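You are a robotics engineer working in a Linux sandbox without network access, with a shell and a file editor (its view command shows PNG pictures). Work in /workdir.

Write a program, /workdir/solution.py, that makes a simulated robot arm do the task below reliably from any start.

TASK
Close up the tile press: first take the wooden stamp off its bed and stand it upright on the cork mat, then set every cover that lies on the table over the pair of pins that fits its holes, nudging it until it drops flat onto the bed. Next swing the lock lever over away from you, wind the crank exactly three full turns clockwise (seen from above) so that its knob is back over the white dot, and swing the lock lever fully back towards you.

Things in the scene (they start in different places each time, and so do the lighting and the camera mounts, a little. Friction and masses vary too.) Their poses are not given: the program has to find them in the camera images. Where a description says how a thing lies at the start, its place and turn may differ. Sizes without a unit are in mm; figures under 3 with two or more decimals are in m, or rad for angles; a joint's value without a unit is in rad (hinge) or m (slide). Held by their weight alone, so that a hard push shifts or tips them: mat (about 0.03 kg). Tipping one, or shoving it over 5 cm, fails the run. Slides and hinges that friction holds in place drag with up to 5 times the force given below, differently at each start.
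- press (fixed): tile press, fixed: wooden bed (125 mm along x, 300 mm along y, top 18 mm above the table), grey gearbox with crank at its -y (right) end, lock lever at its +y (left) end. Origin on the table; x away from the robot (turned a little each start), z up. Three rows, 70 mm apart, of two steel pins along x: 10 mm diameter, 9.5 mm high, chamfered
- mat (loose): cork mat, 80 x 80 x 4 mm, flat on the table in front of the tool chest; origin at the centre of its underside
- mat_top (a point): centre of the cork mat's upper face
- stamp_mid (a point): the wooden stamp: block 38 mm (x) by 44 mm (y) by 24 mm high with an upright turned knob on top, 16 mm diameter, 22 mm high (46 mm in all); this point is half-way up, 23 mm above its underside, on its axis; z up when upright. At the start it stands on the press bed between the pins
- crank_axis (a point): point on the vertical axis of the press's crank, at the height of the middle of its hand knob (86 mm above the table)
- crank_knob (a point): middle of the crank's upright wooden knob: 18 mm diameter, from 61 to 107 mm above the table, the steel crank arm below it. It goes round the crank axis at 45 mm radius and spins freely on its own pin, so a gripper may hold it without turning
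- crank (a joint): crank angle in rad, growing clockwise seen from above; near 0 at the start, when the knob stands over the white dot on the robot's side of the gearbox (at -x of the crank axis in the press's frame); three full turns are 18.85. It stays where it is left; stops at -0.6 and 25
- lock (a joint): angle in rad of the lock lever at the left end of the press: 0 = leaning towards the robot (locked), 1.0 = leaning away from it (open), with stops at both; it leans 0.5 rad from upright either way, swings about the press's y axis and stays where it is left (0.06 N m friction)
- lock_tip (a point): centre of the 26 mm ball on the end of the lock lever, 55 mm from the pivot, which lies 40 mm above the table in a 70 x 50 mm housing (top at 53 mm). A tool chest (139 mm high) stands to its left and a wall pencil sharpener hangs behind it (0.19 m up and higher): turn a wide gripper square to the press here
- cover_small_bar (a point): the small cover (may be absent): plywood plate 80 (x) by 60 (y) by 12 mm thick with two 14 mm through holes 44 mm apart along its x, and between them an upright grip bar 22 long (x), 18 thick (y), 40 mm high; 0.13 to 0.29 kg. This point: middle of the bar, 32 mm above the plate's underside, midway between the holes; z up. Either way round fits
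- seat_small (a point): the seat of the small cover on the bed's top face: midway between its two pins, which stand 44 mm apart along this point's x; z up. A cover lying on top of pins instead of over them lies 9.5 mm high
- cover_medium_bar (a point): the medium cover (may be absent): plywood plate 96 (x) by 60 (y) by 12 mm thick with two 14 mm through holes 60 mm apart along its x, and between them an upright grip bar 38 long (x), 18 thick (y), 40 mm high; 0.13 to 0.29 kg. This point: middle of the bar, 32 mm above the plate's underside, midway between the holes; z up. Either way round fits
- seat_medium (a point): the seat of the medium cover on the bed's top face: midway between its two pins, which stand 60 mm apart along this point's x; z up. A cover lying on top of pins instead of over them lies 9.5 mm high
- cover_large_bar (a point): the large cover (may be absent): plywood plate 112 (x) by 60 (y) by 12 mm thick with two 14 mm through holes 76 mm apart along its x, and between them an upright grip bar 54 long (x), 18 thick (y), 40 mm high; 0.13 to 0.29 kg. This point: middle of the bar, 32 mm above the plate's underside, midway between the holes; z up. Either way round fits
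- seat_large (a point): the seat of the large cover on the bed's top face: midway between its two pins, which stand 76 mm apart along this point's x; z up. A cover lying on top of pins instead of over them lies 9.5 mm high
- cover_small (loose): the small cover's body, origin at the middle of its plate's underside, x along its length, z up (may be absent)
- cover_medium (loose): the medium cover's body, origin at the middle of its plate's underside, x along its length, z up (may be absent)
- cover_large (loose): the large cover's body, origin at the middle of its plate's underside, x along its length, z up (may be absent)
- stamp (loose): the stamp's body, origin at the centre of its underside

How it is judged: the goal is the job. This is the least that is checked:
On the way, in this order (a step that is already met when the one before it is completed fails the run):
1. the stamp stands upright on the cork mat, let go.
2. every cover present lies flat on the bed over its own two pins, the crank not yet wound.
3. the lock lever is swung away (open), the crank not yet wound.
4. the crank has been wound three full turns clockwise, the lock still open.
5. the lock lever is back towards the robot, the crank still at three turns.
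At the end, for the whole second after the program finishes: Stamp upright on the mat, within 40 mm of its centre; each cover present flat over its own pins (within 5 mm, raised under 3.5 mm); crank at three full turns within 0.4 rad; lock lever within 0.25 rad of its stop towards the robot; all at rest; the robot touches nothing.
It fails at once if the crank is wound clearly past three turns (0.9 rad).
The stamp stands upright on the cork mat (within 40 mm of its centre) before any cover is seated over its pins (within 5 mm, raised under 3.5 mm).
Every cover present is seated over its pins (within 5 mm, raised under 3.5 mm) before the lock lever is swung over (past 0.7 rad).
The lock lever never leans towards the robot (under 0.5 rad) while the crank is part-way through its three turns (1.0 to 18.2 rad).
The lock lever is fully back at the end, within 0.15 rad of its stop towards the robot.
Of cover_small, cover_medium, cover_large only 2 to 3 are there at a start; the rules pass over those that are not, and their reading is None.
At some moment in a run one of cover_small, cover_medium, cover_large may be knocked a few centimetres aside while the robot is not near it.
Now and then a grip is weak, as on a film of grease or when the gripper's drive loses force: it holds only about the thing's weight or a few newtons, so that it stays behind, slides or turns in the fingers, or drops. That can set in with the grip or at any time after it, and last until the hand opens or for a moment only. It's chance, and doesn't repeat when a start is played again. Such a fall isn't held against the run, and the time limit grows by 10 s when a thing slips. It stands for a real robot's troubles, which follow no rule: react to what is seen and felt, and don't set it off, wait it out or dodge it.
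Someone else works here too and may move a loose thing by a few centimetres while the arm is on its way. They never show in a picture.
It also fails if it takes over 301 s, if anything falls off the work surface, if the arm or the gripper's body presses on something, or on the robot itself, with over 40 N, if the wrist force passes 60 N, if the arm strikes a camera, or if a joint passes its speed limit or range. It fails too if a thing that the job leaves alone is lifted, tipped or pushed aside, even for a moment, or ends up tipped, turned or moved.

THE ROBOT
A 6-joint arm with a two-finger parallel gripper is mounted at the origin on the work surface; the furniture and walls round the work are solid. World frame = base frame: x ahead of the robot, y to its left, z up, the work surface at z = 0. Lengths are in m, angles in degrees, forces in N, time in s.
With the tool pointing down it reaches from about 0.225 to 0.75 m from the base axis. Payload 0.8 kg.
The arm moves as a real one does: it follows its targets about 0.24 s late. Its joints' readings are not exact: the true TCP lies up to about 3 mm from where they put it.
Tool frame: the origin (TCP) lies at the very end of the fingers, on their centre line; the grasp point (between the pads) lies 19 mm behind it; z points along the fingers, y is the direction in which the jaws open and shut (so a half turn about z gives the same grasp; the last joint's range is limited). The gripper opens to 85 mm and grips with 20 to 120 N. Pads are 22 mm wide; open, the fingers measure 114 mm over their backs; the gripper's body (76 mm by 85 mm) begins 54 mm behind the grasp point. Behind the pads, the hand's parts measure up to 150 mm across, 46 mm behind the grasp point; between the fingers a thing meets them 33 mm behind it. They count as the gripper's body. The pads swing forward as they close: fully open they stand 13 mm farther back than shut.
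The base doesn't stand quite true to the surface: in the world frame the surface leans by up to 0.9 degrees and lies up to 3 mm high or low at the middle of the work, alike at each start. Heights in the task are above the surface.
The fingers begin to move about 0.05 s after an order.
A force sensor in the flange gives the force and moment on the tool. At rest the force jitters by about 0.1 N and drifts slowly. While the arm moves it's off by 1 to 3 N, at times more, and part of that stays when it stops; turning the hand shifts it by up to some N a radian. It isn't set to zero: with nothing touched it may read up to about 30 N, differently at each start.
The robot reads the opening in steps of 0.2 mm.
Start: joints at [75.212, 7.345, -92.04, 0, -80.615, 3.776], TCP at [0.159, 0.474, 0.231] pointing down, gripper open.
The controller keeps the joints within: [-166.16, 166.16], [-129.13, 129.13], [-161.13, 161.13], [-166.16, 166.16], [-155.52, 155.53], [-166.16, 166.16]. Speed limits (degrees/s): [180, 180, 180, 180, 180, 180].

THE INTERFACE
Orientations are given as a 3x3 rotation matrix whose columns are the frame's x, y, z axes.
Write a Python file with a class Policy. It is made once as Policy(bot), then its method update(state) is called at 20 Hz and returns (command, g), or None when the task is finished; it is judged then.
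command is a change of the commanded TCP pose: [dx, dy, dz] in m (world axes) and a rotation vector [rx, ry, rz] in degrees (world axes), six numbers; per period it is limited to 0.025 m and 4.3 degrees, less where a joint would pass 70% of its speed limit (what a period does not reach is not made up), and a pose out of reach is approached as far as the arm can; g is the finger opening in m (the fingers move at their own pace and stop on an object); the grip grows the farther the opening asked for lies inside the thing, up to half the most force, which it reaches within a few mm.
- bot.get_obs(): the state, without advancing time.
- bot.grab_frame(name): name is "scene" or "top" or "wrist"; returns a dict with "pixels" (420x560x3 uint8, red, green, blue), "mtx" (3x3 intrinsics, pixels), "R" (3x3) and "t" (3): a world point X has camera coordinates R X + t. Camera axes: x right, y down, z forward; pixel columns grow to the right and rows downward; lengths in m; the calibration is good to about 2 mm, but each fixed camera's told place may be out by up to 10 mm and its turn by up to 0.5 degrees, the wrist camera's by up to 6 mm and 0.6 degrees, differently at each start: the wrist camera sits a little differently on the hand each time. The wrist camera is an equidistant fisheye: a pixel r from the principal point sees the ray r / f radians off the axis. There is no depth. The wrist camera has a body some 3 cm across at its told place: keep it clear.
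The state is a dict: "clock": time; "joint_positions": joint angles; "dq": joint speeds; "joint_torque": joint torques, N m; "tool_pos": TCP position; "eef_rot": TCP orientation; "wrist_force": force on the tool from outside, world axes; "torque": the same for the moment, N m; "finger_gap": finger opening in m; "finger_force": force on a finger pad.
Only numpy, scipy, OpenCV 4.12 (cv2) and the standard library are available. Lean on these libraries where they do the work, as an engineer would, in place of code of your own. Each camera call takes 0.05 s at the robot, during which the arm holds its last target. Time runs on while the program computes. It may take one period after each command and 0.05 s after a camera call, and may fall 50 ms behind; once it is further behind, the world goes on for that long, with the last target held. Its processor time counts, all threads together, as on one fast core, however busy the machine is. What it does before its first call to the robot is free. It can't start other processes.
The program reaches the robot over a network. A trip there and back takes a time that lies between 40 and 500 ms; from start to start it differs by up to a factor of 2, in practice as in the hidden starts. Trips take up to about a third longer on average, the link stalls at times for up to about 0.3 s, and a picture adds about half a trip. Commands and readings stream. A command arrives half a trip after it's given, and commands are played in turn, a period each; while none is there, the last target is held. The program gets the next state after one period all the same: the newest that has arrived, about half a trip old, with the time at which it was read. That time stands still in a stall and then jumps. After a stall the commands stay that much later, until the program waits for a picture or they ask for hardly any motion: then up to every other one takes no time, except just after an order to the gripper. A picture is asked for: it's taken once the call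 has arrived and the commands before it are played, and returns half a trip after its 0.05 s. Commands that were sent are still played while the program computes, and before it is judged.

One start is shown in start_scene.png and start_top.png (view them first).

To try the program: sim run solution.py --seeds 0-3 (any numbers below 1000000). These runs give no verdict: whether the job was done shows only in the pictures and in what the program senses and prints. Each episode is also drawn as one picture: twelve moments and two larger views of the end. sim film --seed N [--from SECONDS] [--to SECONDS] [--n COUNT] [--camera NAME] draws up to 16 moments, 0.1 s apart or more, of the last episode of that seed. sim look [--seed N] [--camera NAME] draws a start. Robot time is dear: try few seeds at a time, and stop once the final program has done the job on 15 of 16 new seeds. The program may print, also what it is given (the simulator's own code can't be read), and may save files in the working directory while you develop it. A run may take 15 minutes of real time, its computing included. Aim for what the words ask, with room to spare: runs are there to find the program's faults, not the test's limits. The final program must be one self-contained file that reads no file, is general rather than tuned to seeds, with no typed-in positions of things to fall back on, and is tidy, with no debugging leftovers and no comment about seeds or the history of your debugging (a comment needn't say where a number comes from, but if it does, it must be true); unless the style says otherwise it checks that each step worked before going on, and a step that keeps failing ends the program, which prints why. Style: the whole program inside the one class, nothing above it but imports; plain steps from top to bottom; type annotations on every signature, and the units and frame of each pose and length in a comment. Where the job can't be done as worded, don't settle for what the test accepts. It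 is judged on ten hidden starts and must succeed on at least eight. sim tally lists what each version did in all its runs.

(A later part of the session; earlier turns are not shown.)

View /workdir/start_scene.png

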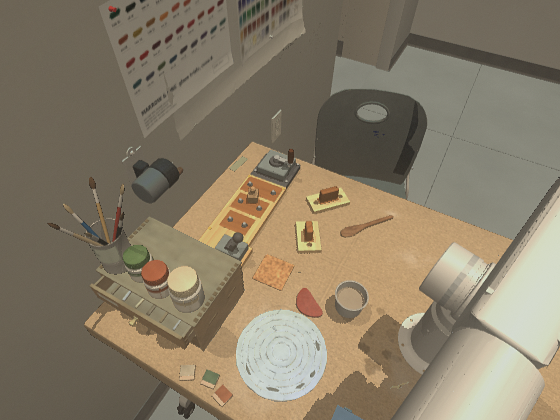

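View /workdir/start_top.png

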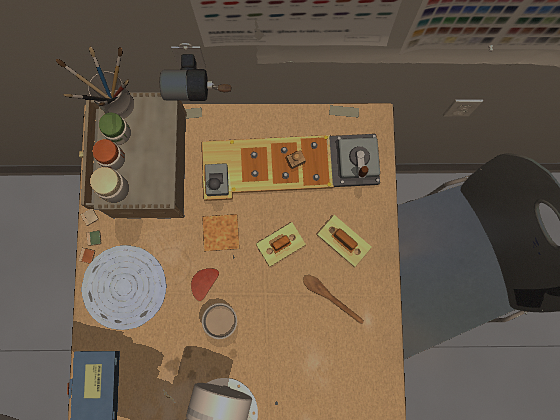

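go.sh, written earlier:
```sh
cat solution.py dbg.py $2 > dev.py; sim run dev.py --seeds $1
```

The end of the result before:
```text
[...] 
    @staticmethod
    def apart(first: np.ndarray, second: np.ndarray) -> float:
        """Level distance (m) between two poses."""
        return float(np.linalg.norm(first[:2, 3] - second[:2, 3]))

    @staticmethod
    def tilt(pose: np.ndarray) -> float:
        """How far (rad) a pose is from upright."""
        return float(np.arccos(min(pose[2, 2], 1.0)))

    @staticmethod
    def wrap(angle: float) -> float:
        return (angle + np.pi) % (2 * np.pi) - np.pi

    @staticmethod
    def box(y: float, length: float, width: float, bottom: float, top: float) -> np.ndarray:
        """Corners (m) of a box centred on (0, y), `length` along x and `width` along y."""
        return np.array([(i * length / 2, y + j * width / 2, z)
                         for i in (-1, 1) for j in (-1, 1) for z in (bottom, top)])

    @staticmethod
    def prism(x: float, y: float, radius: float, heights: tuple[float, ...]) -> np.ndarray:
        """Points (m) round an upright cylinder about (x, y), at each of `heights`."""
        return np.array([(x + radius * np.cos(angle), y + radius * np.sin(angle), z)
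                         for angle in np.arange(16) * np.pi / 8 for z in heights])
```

```bash
cd /workdir && cp solution.py final_a.py && time sim run solution.py --seeds 400-403 2>&1 | tee log400.txt
```

```text
seed 400: ran (201.06 s, 4.08 s of it while the program computed)
  peaks (forces smoothed over 0.04 s; joint_speed as a share of its limit): {'wrist_N': 26.05, 'joint_speed': 0.46}; upsets: ['cover_medium knocked at 58.4 s']
  printed:
       0.0 s  found the press, the stamp, the mat and the covers ['large', 'medium', 'small']
      17.2 s  calibrated on 36 pin sightings, 0.10 px off
      41.9 s  stamp: in place
      68.6 s  large: in place
      96.1 s  medium: in place
     124.5 s  small: in place
     126.2 s  medium: in place
     127.9 s  large: in place
     131.4 s  stamp: in place
     133.7 s  the lock lever leans -0.44 rad
     146.7 s  the lock lever leans +0.51 rad
     149.3 s  the crank stands at -0.06 rad
     182.7 s  the crank stands at 18.83 rad
     185.3 s  the lock lever leans +0.51 rad
     199.3 s  the lock lever leans -0.49 rad
     199.3 s  the press is closed up
seed 401: ran (189.02 s, 4.03 s of it while the program computed)
  peaks (forces smoothed over 0.04 s; joint_speed as a share of its limit): {'wrist_N': 21.1, 'joint_speed': 0.51}; upsets: ['mat was moved 19 mm at 26.2 s']
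  printed:
       0.0 s  found the press, the stamp, the mat and the covers ['medium', 'large', 'small']
      16.1 s  calibrated on 36 pin sightings, 0.13 px off
      39.1 s  stamp: in place
      64.1 s  medium: in place
      89.1 s  large: in place
     115.2 s  small: in place
     117.1 s  large: in place
     118.6 s  medium: in place
     121.9 s  stamp: in place
     124.1 s  the lock lever leans -0.42 rad
     136.2 s  the lock lever leans +0.52 rad
     138.5 s  the crank stands at -0.05 rad
     171.3 s  the crank stands at 18.84 rad
     173.8 s  the lock lever leans +0.52 rad
     187.4 s  the lock lever leans -0.49 rad
     187.4 s  the press is closed up
seed 402: ran (175.43 s, 3.02 s of it while the program computed)
  peaks (forces smoothed over 0.04 s; joint_speed as a share of its limit): {'wrist_N': 23.55, 'joint_speed': 0.48}; upsets: ['mat was moved 20 mm at 3.1 s']
  printed:
       0.0 s  found the press, the stamp, the mat and the covers ['small', 'medium']
      16.7 s  calibrated on 36 pin sightings, 0.12 px off
      40.7 s  stamp: in place
      50.0 s  small: the grip is weak (3 N), taking a new one
      67.3 s  small: in place
      93.0 s  medium: in place
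      94.7 s  small: in place
      98.1 s  stamp: in place
     100.4 s  the lock lever leans -0.43 rad
     113.0 s  the lock lever leans +0.51 rad
     115.6 s  the crank stands at -0.09 rad
     148.8 s  the crank stands at 18.88 rad
     151.4 s  the lock lever leans +0.51 rad
     162.0 s  the lock lever leans -0.17 rad
     173.7 s  the lock lever leans -0.50 rad
     173.7 s  the press is closed up
seed 403: ran (196.22 s, 4.25 s of it while the program computed)
  peaks (forces smoothed over 0.04 s; joint_speed as a share of its limit): {'wrist_N': 22.07, 'joint_speed': 0.49}; upsets: ['cover_small knocked at 6.5 s', 'mat was moved 28 mm at 14.1 s']
  printed:
       0.0 s  found the press, the stamp, the mat and the covers ['small', 'medium', 'large']
      17.0 s  calibrated on 36 pin sightings, 0.12 px off
      41.2 s  stamp: in place
      44.8 s  small: lies close to something tall, gripping its bar by the ends
      69.7 s  small: in place
      94.7 s  medium: in place
     120.4 s  large: in place
     122.0 s  medium: in place
     123.8 s  small: in place
     127.2 s  stamp: in place
     129.5 s  the lock lever leans -0.44 rad
     142.3 s  the lock lever leans +0.51 rad
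     144.9 s  the crank stands at 0.02 rad
     178.0 s  the crank stands at 18.86 rad
     180.6 s  the lock lever leans +0.51 rad
     194.5 s  the lock lever leans -0.49 rad
     194.5 s  the press is closed up
seed 400 drawn, picture: /workdir/pics/film_38_400.png
seed 401 drawn, picture: /workdir/pics/film_38_401.png
seed 402 drawn, picture: /workdir/pics/film_38_402.png
seed 403 drawn, picture: /workdir/pics/film_38_403.png
4 run

real	4m17.661s
user	0m0.039s
sys	0m0.004s
```

View /workdir/pics/film_38_402.png

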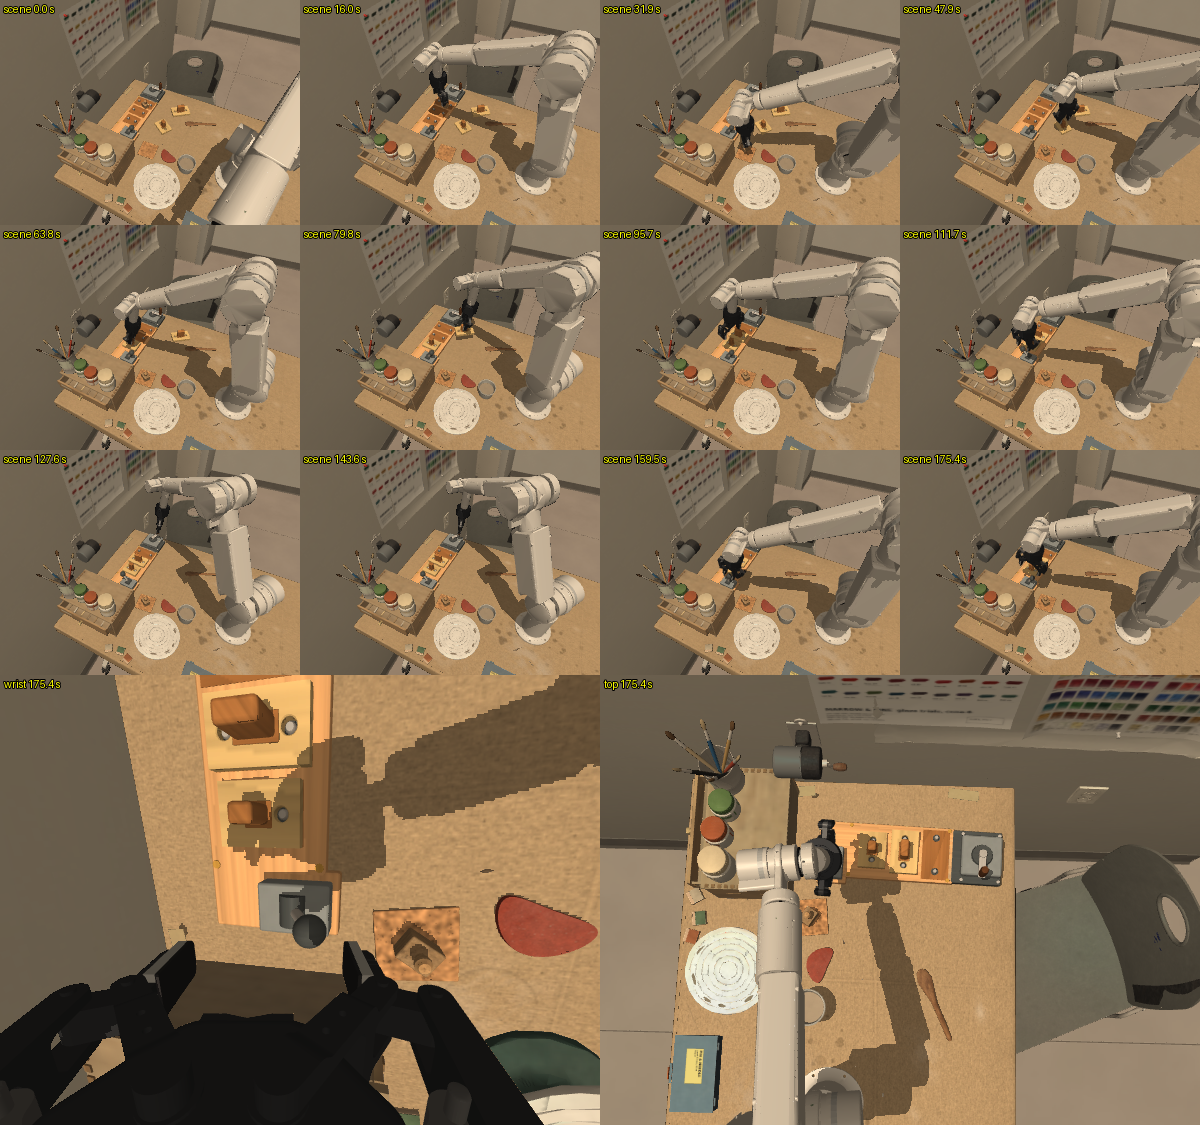

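```bash
cd /workdir && sim run solution.py --seeds 404-407 2>&1 | tee log404.txt
```

```text
seed 404: ran (166.72 s, 2.7 s of it while the program computed)
  peaks (forces smoothed over 0.04 s; joint_speed as a share of its limit): {'wrist_N': 22.42, 'joint_speed': 0.47}; upsets: ['mat was moved 27 mm at 4.0 s', 'cover_medium knocked at 55.8 s']
  printed:
       0.0 s  found the press, the stamp, the mat and the covers ['large', 'medium']
      16.4 s  calibrated on 36 pin sightings, 0.14 px off
      38.8 s  stamp: in place
      65.9 s  large: in place
      93.1 s  medium: in place
      94.7 s  large: in place
      98.1 s  stamp: in place
     100.3 s  the lock lever leans -0.48 rad
     113.1 s  the lock lever leans +0.51 rad
     115.6 s  the crank stands at 0.01 rad
     148.6 s  the crank stands at 18.85 rad
     151.1 s  the lock lever leans +0.51 rad
     165.0 s  the lock lever leans -0.50 rad
     165.0 s  the press is closed up
seed 405: ran (205.82 s, 4.13 s of it while the program computed)
  peaks (forces smoothed over 0.04 s; joint_speed as a share of its limit): {'wrist_N': 24.8, 'joint_speed': 0.48}; upsets: ['cover_large knocked at 53.5 s']
  printed:
       0.0 s  found the press, the stamp, the mat and the covers ['medium', 'small', 'large']
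      16.5 s  calibrated on 36 pin sightings, 0.12 px off
      39.8 s  stamp: in place
      66.2 s  medium: in place
      92.8 s  small: in place
     103.5 s  large: is slipping or has met something, setting it down
     130.3 s  large: in place
     132.4 s  small: in place
     134.1 s  medium: in place
     137.5 s  stamp: in place
     139.7 s  the lock lever leans -0.45 rad
     152.2 s  the lock lever leans +0.51 rad
     154.6 s  the crank stands at -0.01 rad
     187.6 s  the crank stands at 18.89 rad
     190.2 s  the lock lever leans +0.51 rad
     204.1 s  the lock lever leans -0.50 rad
     204.1 s  the press is closed up
seed 406: ran (207.42 s, 4.1 s of it while the program computed)
  peaks (forces smoothed over 0.04 s; joint_speed as a share of its limit): {'wrist_N': 23.89, 'joint_speed': 0.48}; upsets: ['cover_large knocked at 19.4 s']
  printed:
       0.0 s  found the press, the stamp, the mat and the covers ['large', 'medium', 'small']
      16.9 s  calibrated on 36 pin sightings, 0.13 px off
      40.7 s  stamp: in place
      68.1 s  large: in place
      70.8 s  medium: lies close to something tall, gripping its bar by the ends
      76.9 s  medium: is slipping or has met something, setting it down
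      80.4 s  medium: lies close to something tall, gripping its bar by the ends
     104.6 s  medium: in place
     131.4 s  small: in place
     133.1 s  medium: in place
     134.8 s  large: in place
     138.3 s  stamp: in place
     140.5 s  the lock lever leans -0.41 rad
     153.2 s  the lock lever leans +0.52 rad
     155.8 s  the crank stands at 0.02 rad
     188.9 s  the crank stands at 18.83 rad
     191.5 s  the lock lever leans +0.51 rad
     205.7 s  the lock lever leans -0.49 rad
     205.7 s  the press is closed up
seed 407: ran (179.62 s, 3.75 s of it while the program computed)
  peaks (forces smoothed over 0.04 s; joint_speed as a share of its limit): {'wrist_N': 23.88, 'joint_speed': 0.49}; upsets: ['cover_medium knocked at 37.2 s']
  printed:
       0.0 s  found the press, the stamp, the mat and the covers ['small', 'medium']
      16.2 s  calibrated on 36 pin sightings, 0.13 px off
      38.0 s  stamp: in place
      49.8 s  small: is slipping or has met something, setting it down
      80.0 s  small: in place
     107.2 s  medium: in place
     108.8 s  small: in place
     112.1 s  stamp: in place
     114.2 s  the lock lever leans -0.43 rad
     126.7 s  the lock lever leans +0.52 rad
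     129.1 s  the crank stands at -0.01 rad
     161.8 s  the crank stands at 18.82 rad
     164.3 s  the lock lever leans +0.51 rad
     178.0 s  the lock lever leans -0.49 rad
     178.0 s  the press is closed up
seed 404 drawn, picture: /workdir/pics/film_42_404.png
seed 405 drawn, picture: /workdir/pics/film_42_405.png
seed 406 drawn, picture: /workdir/pics/film_42_406.png
seed 407 drawn, picture: /workdir/pics/film_42_407.png
4 run
```

```bash
cd /workdir && sim film --seed 406 --from 73 --to 80 --n 12 --camera wrist; sim film --seed 405 --from 99 --to 106 --n 12 --camera wrist; sim film --seed 407 --from 45 --to 52 --n 12 --camera wrist
```

```text
picture: /workdir/pics/part_2_406.png
picture: /workdir/pics/part_3_405.png
picture: /workdir/pics/part_4_407.png
```

View /workdir/pics/part_2_406.png

View /workdir/pics/part_3_405.png

View /workdir/pics/part_4_407.png

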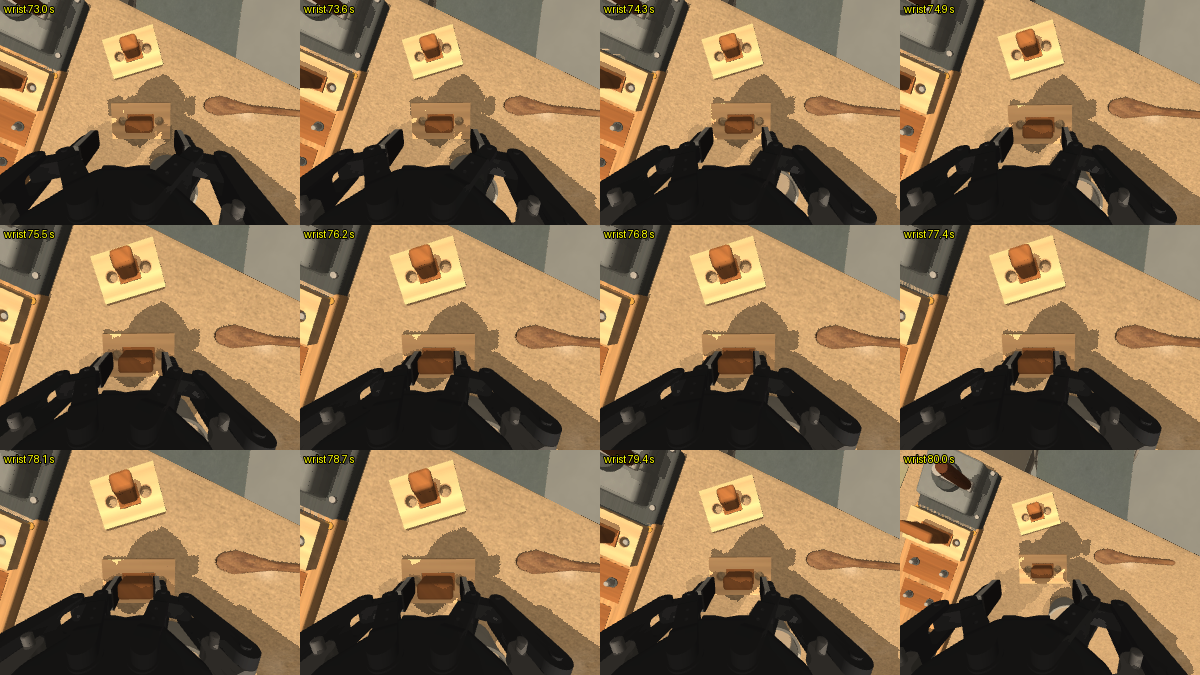

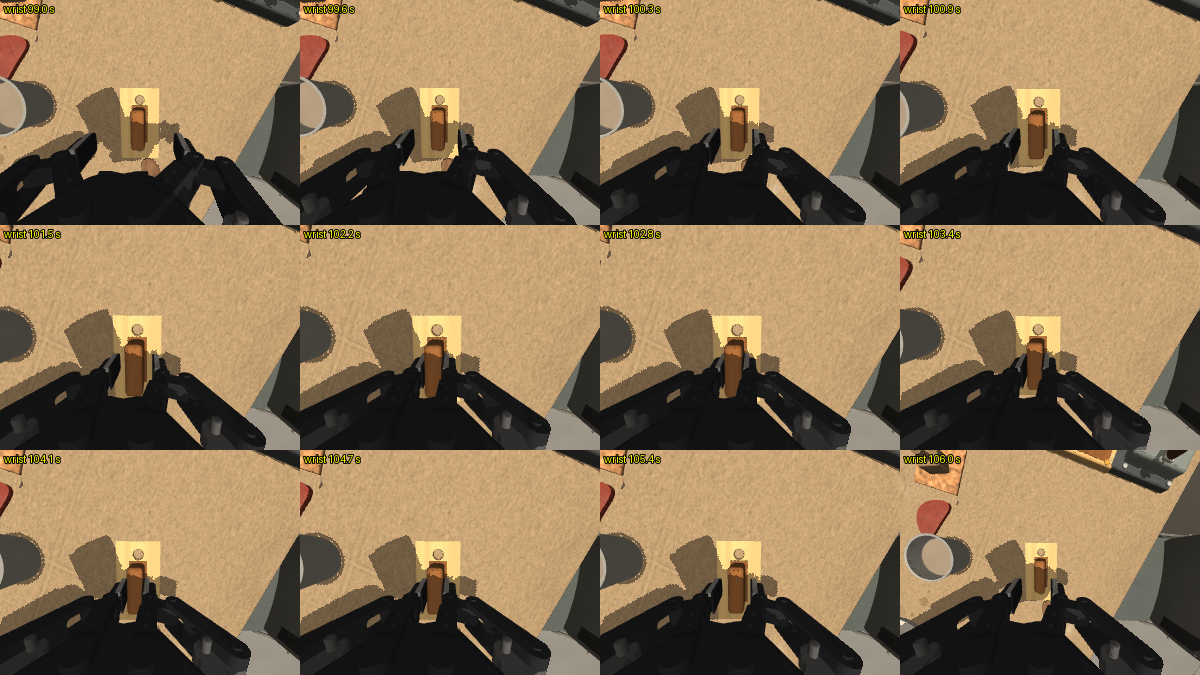

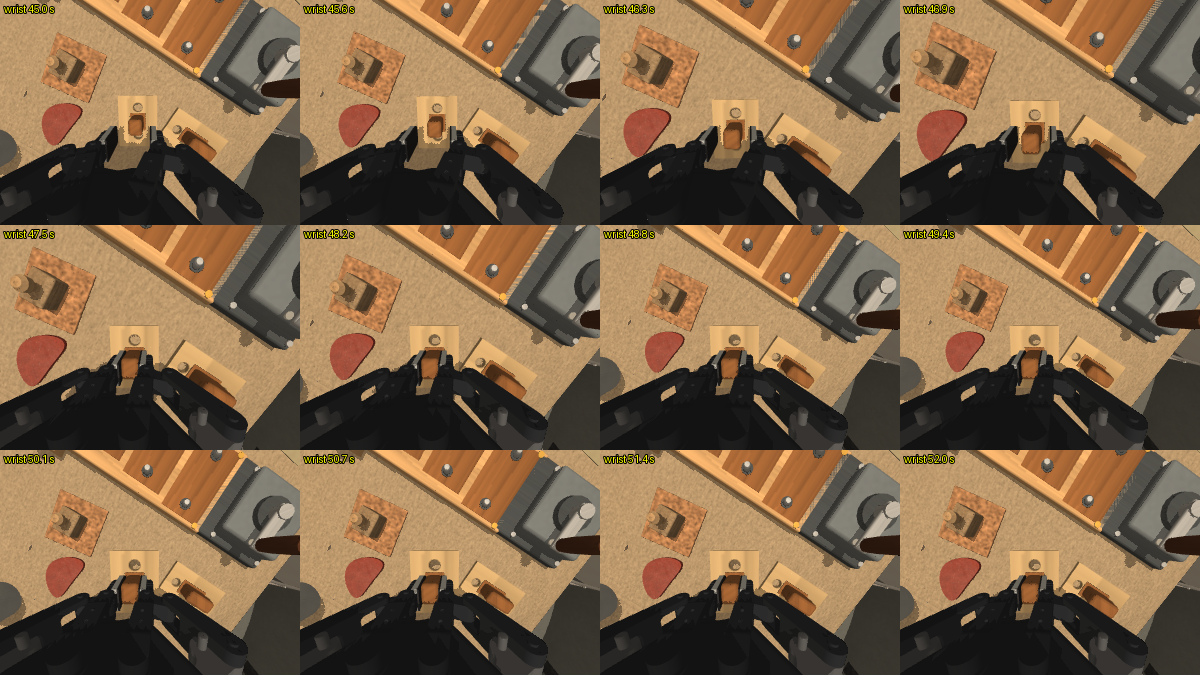

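```bash
cd /workdir && sim run solution.py --seeds 408-411 2>&1 | tee log408.txt
```

```text
seed 408: ran (212.98 s, 4.57 s of it while the program computed)
  peaks (forces smoothed over 0.04 s; joint_speed as a share of its limit): {'wrist_N': 21.62, 'joint_speed': 0.49}; upsets: ['mat was moved 26 mm at 2.7 s', 'cover_medium knocked at 28.8 s']
  printed:
       0.0 s  found the press, the stamp, the mat and the covers ['small', 'large', 'medium']
      16.1 s  calibrated on 36 pin sightings, 0.12 px off
      23.4 s  stamp: is slipping or has met something, setting it down
      48.3 s  stamp: in place
      86.9 s  small: in place
     110.6 s  large: in place
     137.4 s  medium: in place
     139.0 s  large: in place
     141.0 s  small: in place
     144.4 s  stamp: in place
     146.6 s  the lock lever leans -0.48 rad
     159.4 s  the lock lever leans +0.51 rad
     161.9 s  the crank stands at -0.08 rad
     194.8 s  the crank stands at 18.84 rad
     197.4 s  the lock lever leans +0.51 rad
     211.3 s  the lock lever leans -0.50 rad
     211.3 s  the press is closed up
seed 409: ran (165.26 s, 3.02 s of it while the program computed)
  peaks (forces smoothed over 0.04 s; joint_speed as a share of its limit): {'wrist_N': 25.1, 'joint_speed': 0.47}
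  printed:
       0.0 s  found the press, the stamp, the mat and the covers ['small', 'large']
      16.3 s  calibrated on 35 pin sightings, 0.13 px off
      38.7 s  stamp: in place
      49.2 s  small: the grip is weak (18 N), taking a new one
      67.2 s  small: in place
      91.8 s  large: in place
      93.7 s  small: in place
      97.1 s  stamp: in place
      99.3 s  the lock lever leans -0.41 rad
     111.7 s  the lock lever leans +0.51 rad
     114.2 s  the crank stands at -0.05 rad
     147.2 s  the crank stands at 18.84 rad
     149.7 s  the lock lever leans +0.51 rad
     163.6 s  the lock lever leans -0.50 rad
     163.6 s  the press is closed up
seed 410: ran (186.09 s, 4.07 s of it while the program computed)
  peaks (forces smoothed over 0.04 s; joint_speed as a share of its limit): {'wrist_N': 22.33, 'joint_speed': 0.46}; upsets: ['cover_small knocked at 65.2 s']
  printed:
       0.0 s  found the press, the stamp, the mat and the covers ['small', 'medium', 'large']
      15.9 s  calibrated on 36 pin sightings, 0.12 px off
      38.7 s  stamp: in place
      63.3 s  small: in place
      87.3 s  medium: in place
     112.1 s  large: in place
     113.7 s  medium: in place
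     115.2 s  small: in place
     118.5 s  stamp: in place
     120.7 s  the lock lever leans -0.45 rad
     132.9 s  the lock lever leans +0.51 rad
     135.2 s  the crank stands at -0.08 rad
     168.3 s  the crank stands at 18.83 rad
     170.8 s  the lock lever leans +0.51 rad
     184.5 s  the lock lever leans -0.49 rad
     184.5 s  the press is closed up
seed 411: ran (184.76 s, 4.1 s of it while the program computed)
  peaks (forces smoothed over 0.04 s; joint_speed as a share of its limit): {'wrist_N': 20.87, 'joint_speed': 0.43}; upsets: ['cover_medium knocked at 12.4 s', 'mat was moved 29 mm at 13.2 s']
  printed:
       0.0 s  found the press, the stamp, the mat and the covers ['small', 'large', 'medium']
      15.8 s  calibrated on 36 pin sightings, 0.14 px off
      37.5 s  stamp: in place
      61.7 s  small: in place
      85.4 s  large: in place
     111.3 s  medium: in place
     112.7 s  large: in place
     114.6 s  small: in place
     117.8 s  stamp: in place
     119.9 s  the lock lever leans -0.40 rad
     131.9 s  the lock lever leans +0.51 rad
     134.3 s  the crank stands at -0.03 rad
     167.1 s  the crank stands at 18.83 rad
     169.6 s  the lock lever leans +0.51 rad
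     183.2 s  the lock lever leans -0.49 rad
     183.2 s  the press is closed up
seed 408 drawn, picture: /workdir/pics/film_46_408.png
seed 409 drawn, picture: /workdir/pics/film_46_409.png
seed 410 drawn, picture: /workdir/pics/film_46_410.png
seed 411 drawn, picture: /workdir/pics/film_46_411.png
4 run
```

```bash
cd /workdir && sim film --seed 410 --from 63 --to 116 --n 16 --camera wrist; sim film --seed 408 --from 60 --to 87 --n 16 --camera wrist
```

View /workdir/pics/film_46_410.png

```text
picture: /workdir/pics/part_5_410.png
picture: /workdir/pics/part_6_408.png
```

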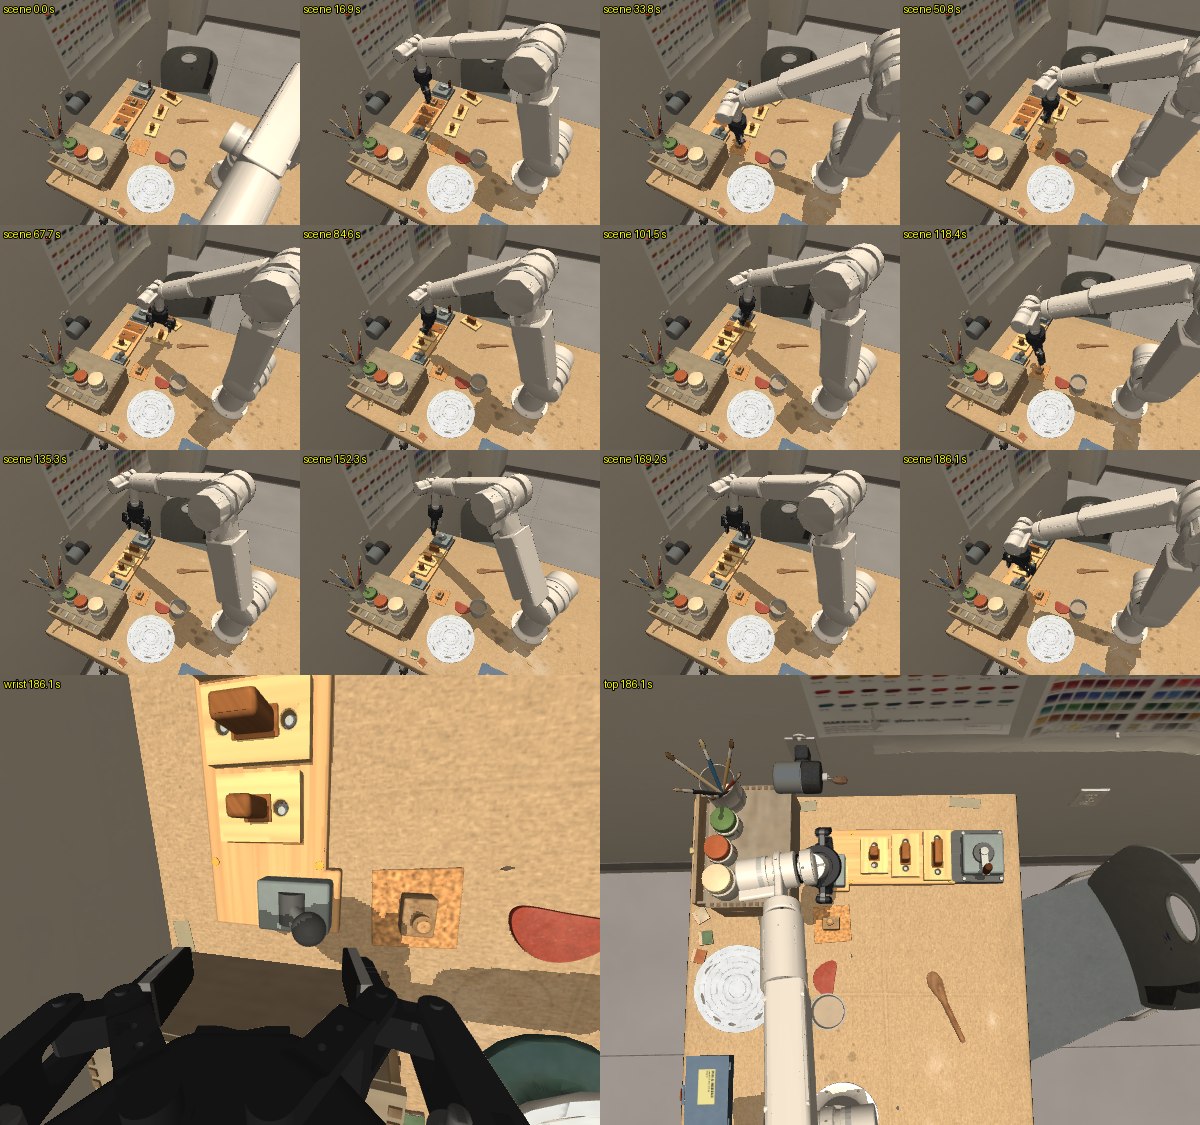

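View /workdir/pics/part_6_408.png

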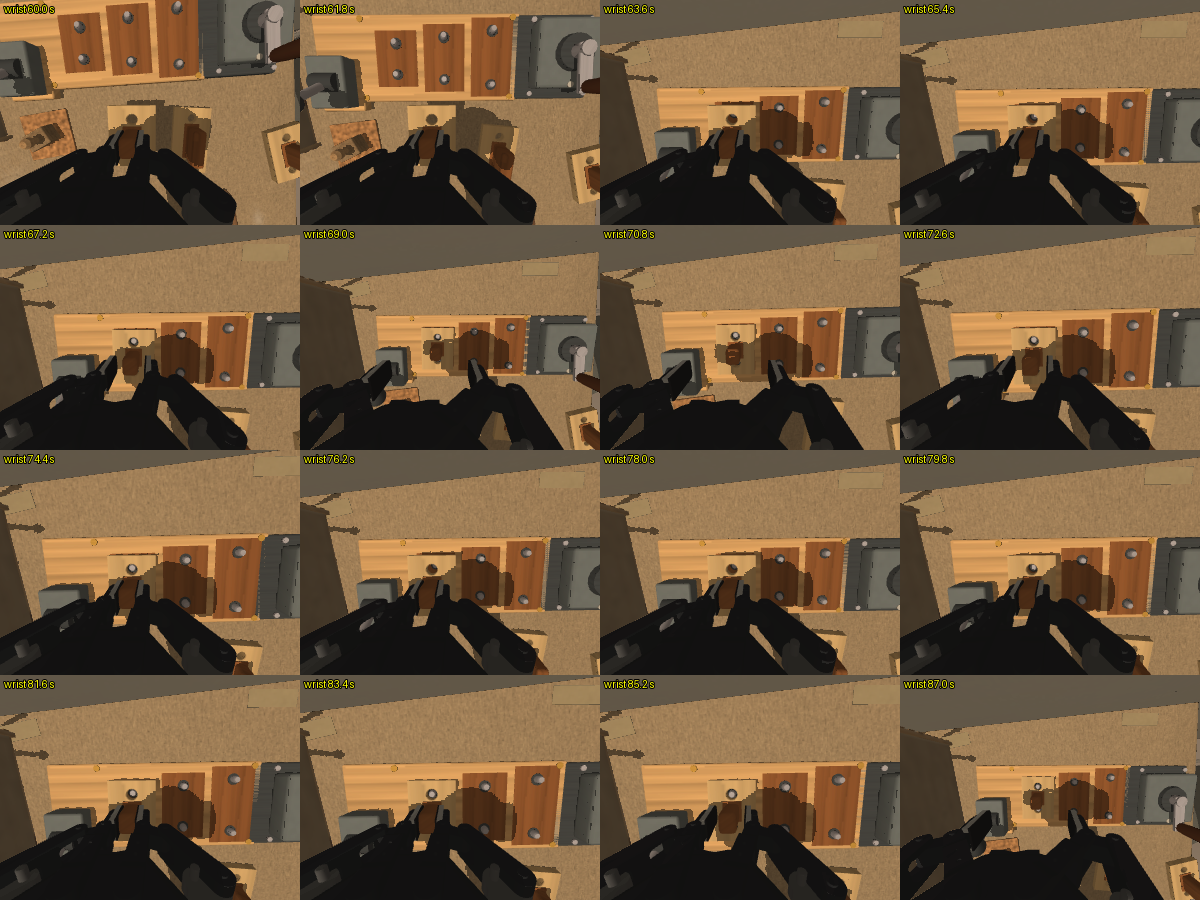

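```bash
cd /workdir && sim run solution.py --seeds 412-415 2>&1 | tee log412.txt
```

```text
seed 412: ran (167.55 s, 3.06 s of it while the program computed)
  peaks (forces smoothed over 0.04 s; joint_speed as a share of its limit): {'wrist_N': 23.99, 'joint_speed': 0.51}; upsets: ['cover_medium knocked at 11.8 s']
  printed:
       0.0 s  found the press, the stamp, the mat and the covers ['medium', 'small']
      16.7 s  calibrated on 36 pin sightings, 0.12 px off
      40.6 s  stamp: in place
      68.0 s  medium: in place
      93.1 s  small: in place
      94.8 s  medium: in place
      98.3 s  stamp: in place
     100.6 s  the lock lever leans -0.44 rad
     113.3 s  the lock lever leans +0.51 rad
     115.8 s  the crank stands at -0.04 rad
     149.0 s  the crank stands at 18.85 rad
     151.6 s  the lock lever leans +0.51 rad
     165.8 s  the lock lever leans -0.50 rad
     165.8 s  the press is closed up
seed 413: ran (159.56 s, 3.09 s of it while the program computed)
  peaks (forces smoothed over 0.04 s; joint_speed as a share of its limit): {'wrist_N': 22.34, 'joint_speed': 0.5}; upsets: ['mat was moved 29 mm at 26.0 s']
  printed:
       0.0 s  found the press, the stamp, the mat and the covers ['small', 'large']
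      15.9 s  calibrated on 36 pin sightings, 0.13 px off
      38.0 s  stamp: in place
      63.3 s  small: in place
      88.0 s  large: in place
      89.9 s  small: in place
      93.1 s  stamp: in place
      95.2 s  the lock lever leans -0.45 rad
     107.3 s  the lock lever leans +0.51 rad
     109.7 s  the crank stands at 0.09 rad
     141.9 s  the crank stands at 18.89 rad
     144.4 s  the lock lever leans +0.51 rad
     157.9 s  the lock lever leans -0.50 rad
     157.9 s  the press is closed up
seed 414: ran (161.08 s, 3.02 s of it while the program computed)
  peaks (forces smoothed over 0.04 s; joint_speed as a share of its limit): {'wrist_N': 24.25, 'joint_speed': 0.48}; upsets: ['cover_small knocked at 32.9 s']
  printed:
       0.0 s  found the press, the stamp, the mat and the covers ['large', 'medium']
      15.6 s  calibrated on 36 pin sightings, 0.11 px off
      37.8 s  stamp: in place
      63.6 s  large: in place
      89.0 s  medium: in place
      90.6 s  large: in place
      93.9 s  stamp: in place
      96.0 s  the lock lever leans -0.49 rad
     108.4 s  the lock lever leans +0.51 rad
     110.7 s  the crank stands at -0.02 rad
     143.6 s  the crank stands at 18.88 rad
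     146.0 s  the lock lever leans +0.51 rad
     159.5 s  the lock lever leans -0.49 rad
     159.5 s  the press is closed up
seed 415: ran (200.51 s, 4.5 s of it while the program computed)
  peaks (forces smoothed over 0.04 s; joint_speed as a share of its limit): {'wrist_N': 23.52, 'joint_speed': 0.64}; upsets: ['cover_large knocked at 24.3 s']
  printed:
       0.0 s  found the press, the stamp, the mat and the covers ['large', 'medium', 'small']
      16.6 s  calibrated on 36 pin sightings, 0.13 px off
      41.0 s  stamp: in place
      44.6 s  large: not where it was, searching the table
      74.5 s  large: in place
      99.2 s  medium: in place
     125.6 s  small: in place
     127.2 s  medium: in place
     128.7 s  large: in place
     132.1 s  stamp: in place
     134.5 s  the lock lever leans -0.47 rad
     147.2 s  the lock lever leans +0.51 rad
     149.6 s  the crank stands at -0.02 rad
     182.6 s  the crank stands at 18.84 rad
     185.1 s  the lock lever leans +0.51 rad
     198.9 s  the lock lever leans -0.50 rad
     198.9 s  the press is closed up
seed 412 drawn, picture: /workdir/pics/film_50_412.png
seed 413 drawn, picture: /workdir/pics/film_50_413.png
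seed 414 drawn, picture: /workdir/pics/film_50_414.png
seed 415 drawn, picture: /workdir/pics/film_50_415.png
4 run
```

View /workdir/pics/film_50_414.png

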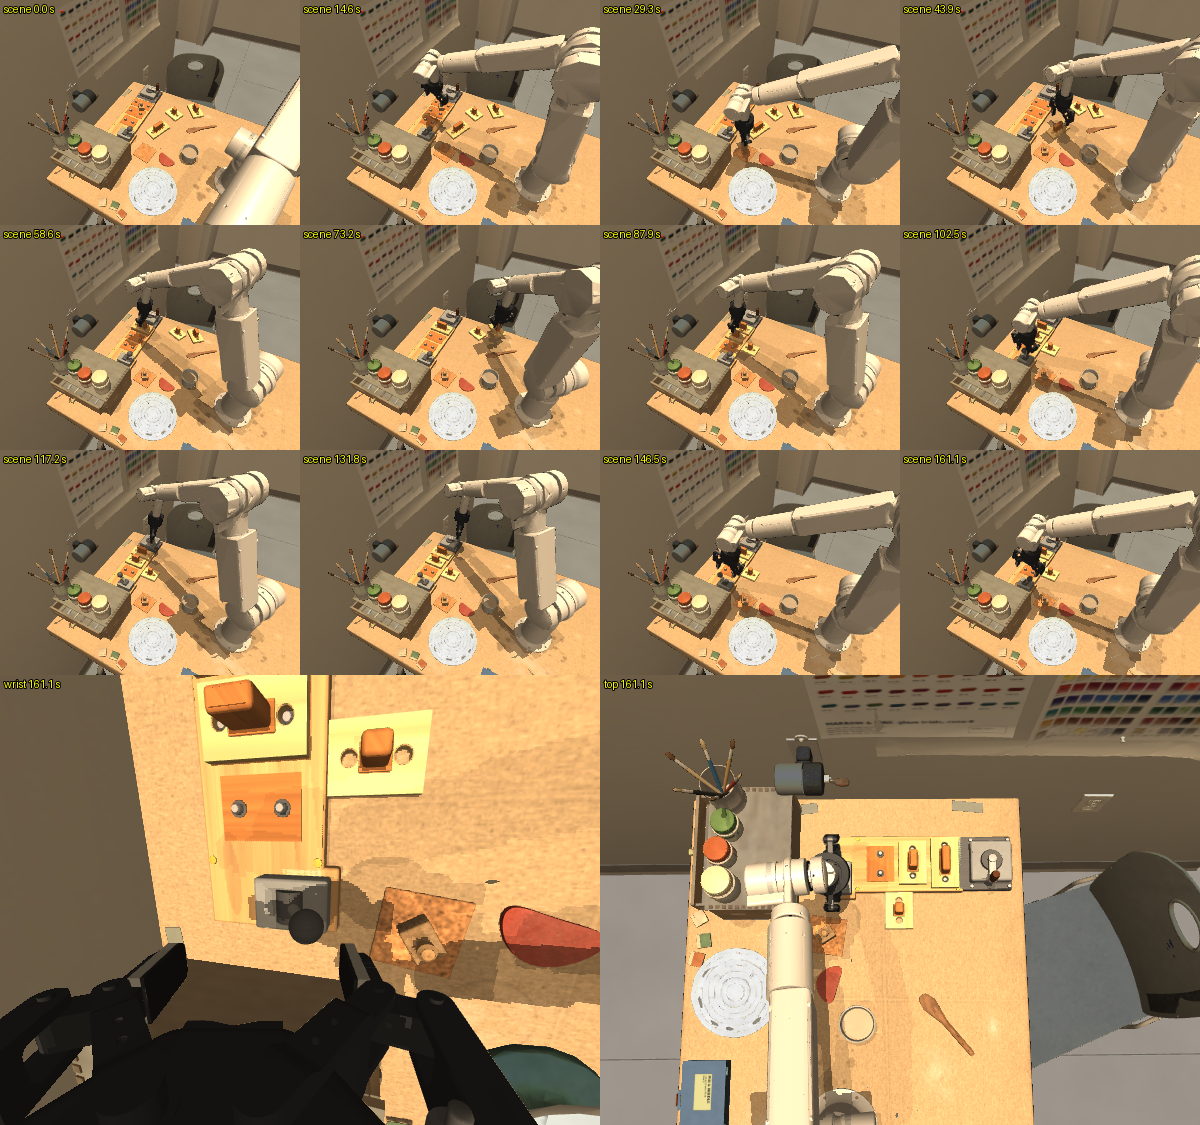

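```bash
cd /workdir && cat > mont.py <<'E'
import sys,glob,cv2,numpy as np
T=[]
for s in sys.argv[1:]:
    f=sorted(glob.glob(f'pics/film_*_{s}.png'),key=lambda p:int(p.split('_')[1]))[-1]
    im=cv2.imread(f); top=im[675+90:675+390,600+140:600+440]
    top=cv2.resize(top,(360,360),interpolation=cv2.INTER_CUBIC); cv2.putText(top,s,(5,20),0,0.7,(0,255,255),2); T.append(top)
while len(T)%4: T.append(T[0]*0)
cv2.imwrite('m.png',np.vstack([np.hstack(T[i:i+4]) for i in range(0,len(T),4)]))
E
python3 mont.py $(seq 400 415); cat go.sh dbg.py t9.py; sed -n 741,760p solution.py; ls data
```

View /workdir/m.png

```text
cat solution.py dbg.py $2 > dev.py; sim run dev.py --seeds $1

import pickle, os, time
Base=Policy
def C(P): c=Base.coordinates(P); return np.r_[c[:3]*1000,np.degrees(c[3:])].round(1)
class Policy(Base):
    def __init__(s,bot):
        np.set_printoptions(suppress=True,linewidth=200)
        s.log=[];s.fr=[];s.fits=[];s.txt=[]
        class B:
            def get_obs(_): return bot.get_obs()
            def grab_frame(_,n):
                f=bot.grab_frame(n); s.fr.append(dict(f,name=n,clock=s.state['clock'],wp=s.world_from_press,wt=s.wrist_from_told,tp=s.top_world_from_press,hand=s.hand(),poses=dict(s.poses))); return f
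        s.tag=len(os.listdir('data'))
        while True:
            try: os.mkdir(f'data/r{s.tag}'); break
            except FileExistsError: s.tag+=1
        print('tag',s.tag)
        super().__init__(B())
    def d(s,*a): s.txt.append(f"{s.state['clock']:.1f} #{len(s.fr)-1} "+' '.join(map(str,a)))
    def say(s,m): super().say(m); s.d('==',m)
    def fit(s,v,n,g,*a,**k):
        q,P=super().fit(v,n,g,*a,**k); s.fits.append((len(s.fr)-1,n,P)); s.d('fit',n,round(q,2),C(P),'from',C(g)); return q,P
    def search(s,v,n,*a):
        q,P=super().search(v,n,*a); s.d('search',n,round(q,2),C(P)); return q,P
    def find_disc(s,*a,**k):
        r=super().find_disc(*a,**k); s.d('disc',round(r[0],2),a[1][r[1]].round(4)); return r
    def move(s,*a,**k):
        r=yield from super().move(*a,**k)
        if not r: s.d('stopped',C(s.hand()),'to',C(a[0]))
        return r
    def calibrate(s):
        yield from super().calibrate(); s.d('cal',C(s.world_from_press),C(s.wrist_from_told))
    def update(s,st):
        s.log.append((dict(st),s.hand(),s.opening))
        try: r=super().update(st)
        except Exception:
            import traceback; print(traceback.format_exc()); r=None
        if r is None:
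            pickle.dump(dict(log=s.log,fr=s.fr,fits=s.fits,table=s.table_colour,wp=s.world_from_press),open(f'data/r{s.tag}/d.pkl','wb'))
            open(f'data/r{s.tag}/log.txt','w').write('\n'.join(s.txt)+'\n')
        return r
from off import *
fr,log=pickle.load(open('data/hover2.pkl','rb'))
fs=sorted(glob.glob('pics/look_*'),key=lambda s:int(s[10:-4])); fs=fs[:6]+fs[8:]
out=[]
for f in fs:
    b=Bot(log[0][0]); b.f=dict(fr[0]); im=cv2.imread(f); b.f['pixels']=im[...,::-1].copy()
    p=Policy(b); p.say=lambda m:0; p.survey(); v=p.look('top'); k=1.3
    im=cv2.resize(im,None,fx=k,fy=k)
    for u in p.project(v,np.c_[p.clutter,np.full(len(p.clutter),.06)]): cv2.circle(im,tuple((u*k).astype(int)),1,(255,0,255),-1)
    o=[];t=time.process_time()
    for n in ['stamp']+p.covers:
        e=p.needs_endways(n); P=p.poses[n]
        if n!='stamp' and P[0,0]<0: P=P@p.pose(0,0,0,np.pi)
        G=p.poses['mat'] if n=='stamp' else p.seat(n)
        r=p.plan_route(n,P,G,p.coordinates(P)[3] if n=='stamp' else 0,.042 if n=='stamp' else .046); p.poses[n]=G
        cv2.polylines(im,[(p.project(v,np.array([w[:3,3] for w in r]))*k).astype(np.int32)],False,(0,0,255) if r[0][2,3]>.05 else (0,255,0),1)
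        o.append((n,bool(e),round(r[0][2,3]*1000)))
    print(len(p.clutter),o,round(time.process_time()-t,2)); out.append(im[130:480,210:530])
cv2.imwrite('m.png',np.vstack([np.hstack(out[i:i+6]) for i in range(0,18,6)]))
    def search(self, view: SimpleNamespace, name: str, around: np.ndarray, reach: tuple[float, float],
               yaws: Optional[np.ndarray] = None) -> tuple[float, np.ndarray]:
        """Matches an upright thing's shape to the picture, within `reach` (m along x and y) of
        the pose `around` and at its height. Returns the best score (1 at most) and its pose."""
        if yaws is None:
            yaws = np.radians(np.arange(-90, 90, 7.5))
        parts, cell = self.shapes[name], 0.002  # m
        radius = max(np.linalg.norm(corners[:, :2], axis=1).max() for _, corners in parts)  # m
        margin = int(radius / cell) + 8  # cells
        rows, columns = (int(distance / cell) + margin for distance in reach)
        face = parts[0][1][:, 2].max()  # m, body frame: the picture is redrawn on this plane
        centre = around[:3, 3] + (0, 0, face)
        cells = np.mgrid[-rows:rows + 1, -columns:columns + 1, 0:1][..., 0]
        grid = centre + cell * np.moveaxis(cells, 0, -1)  # m, press frame
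        pixels = self.project(view, grid)
        ratios, usable = self.sample(view.ratios, pixels), self.sample(view.usable, pixels)
        materials = list(dict.fromkeys(material for material, _ in parts))
        votes = np.stack([(2 * self.likeness(ratios, material) - 1) * usable
                          for material in materials], axis=-1).astype(np.float32)
        sight = centre - np.linalg.inv(view.camera_from_press)[:3, 3]
hover2.pkl
hover3.pkl
r10
r11
r12
r13
r14
r15
r16
r17
r18
r19
r20
r21
r4
r5
r6
r7
r8
r9
start0.pkl
start1.pkl
```

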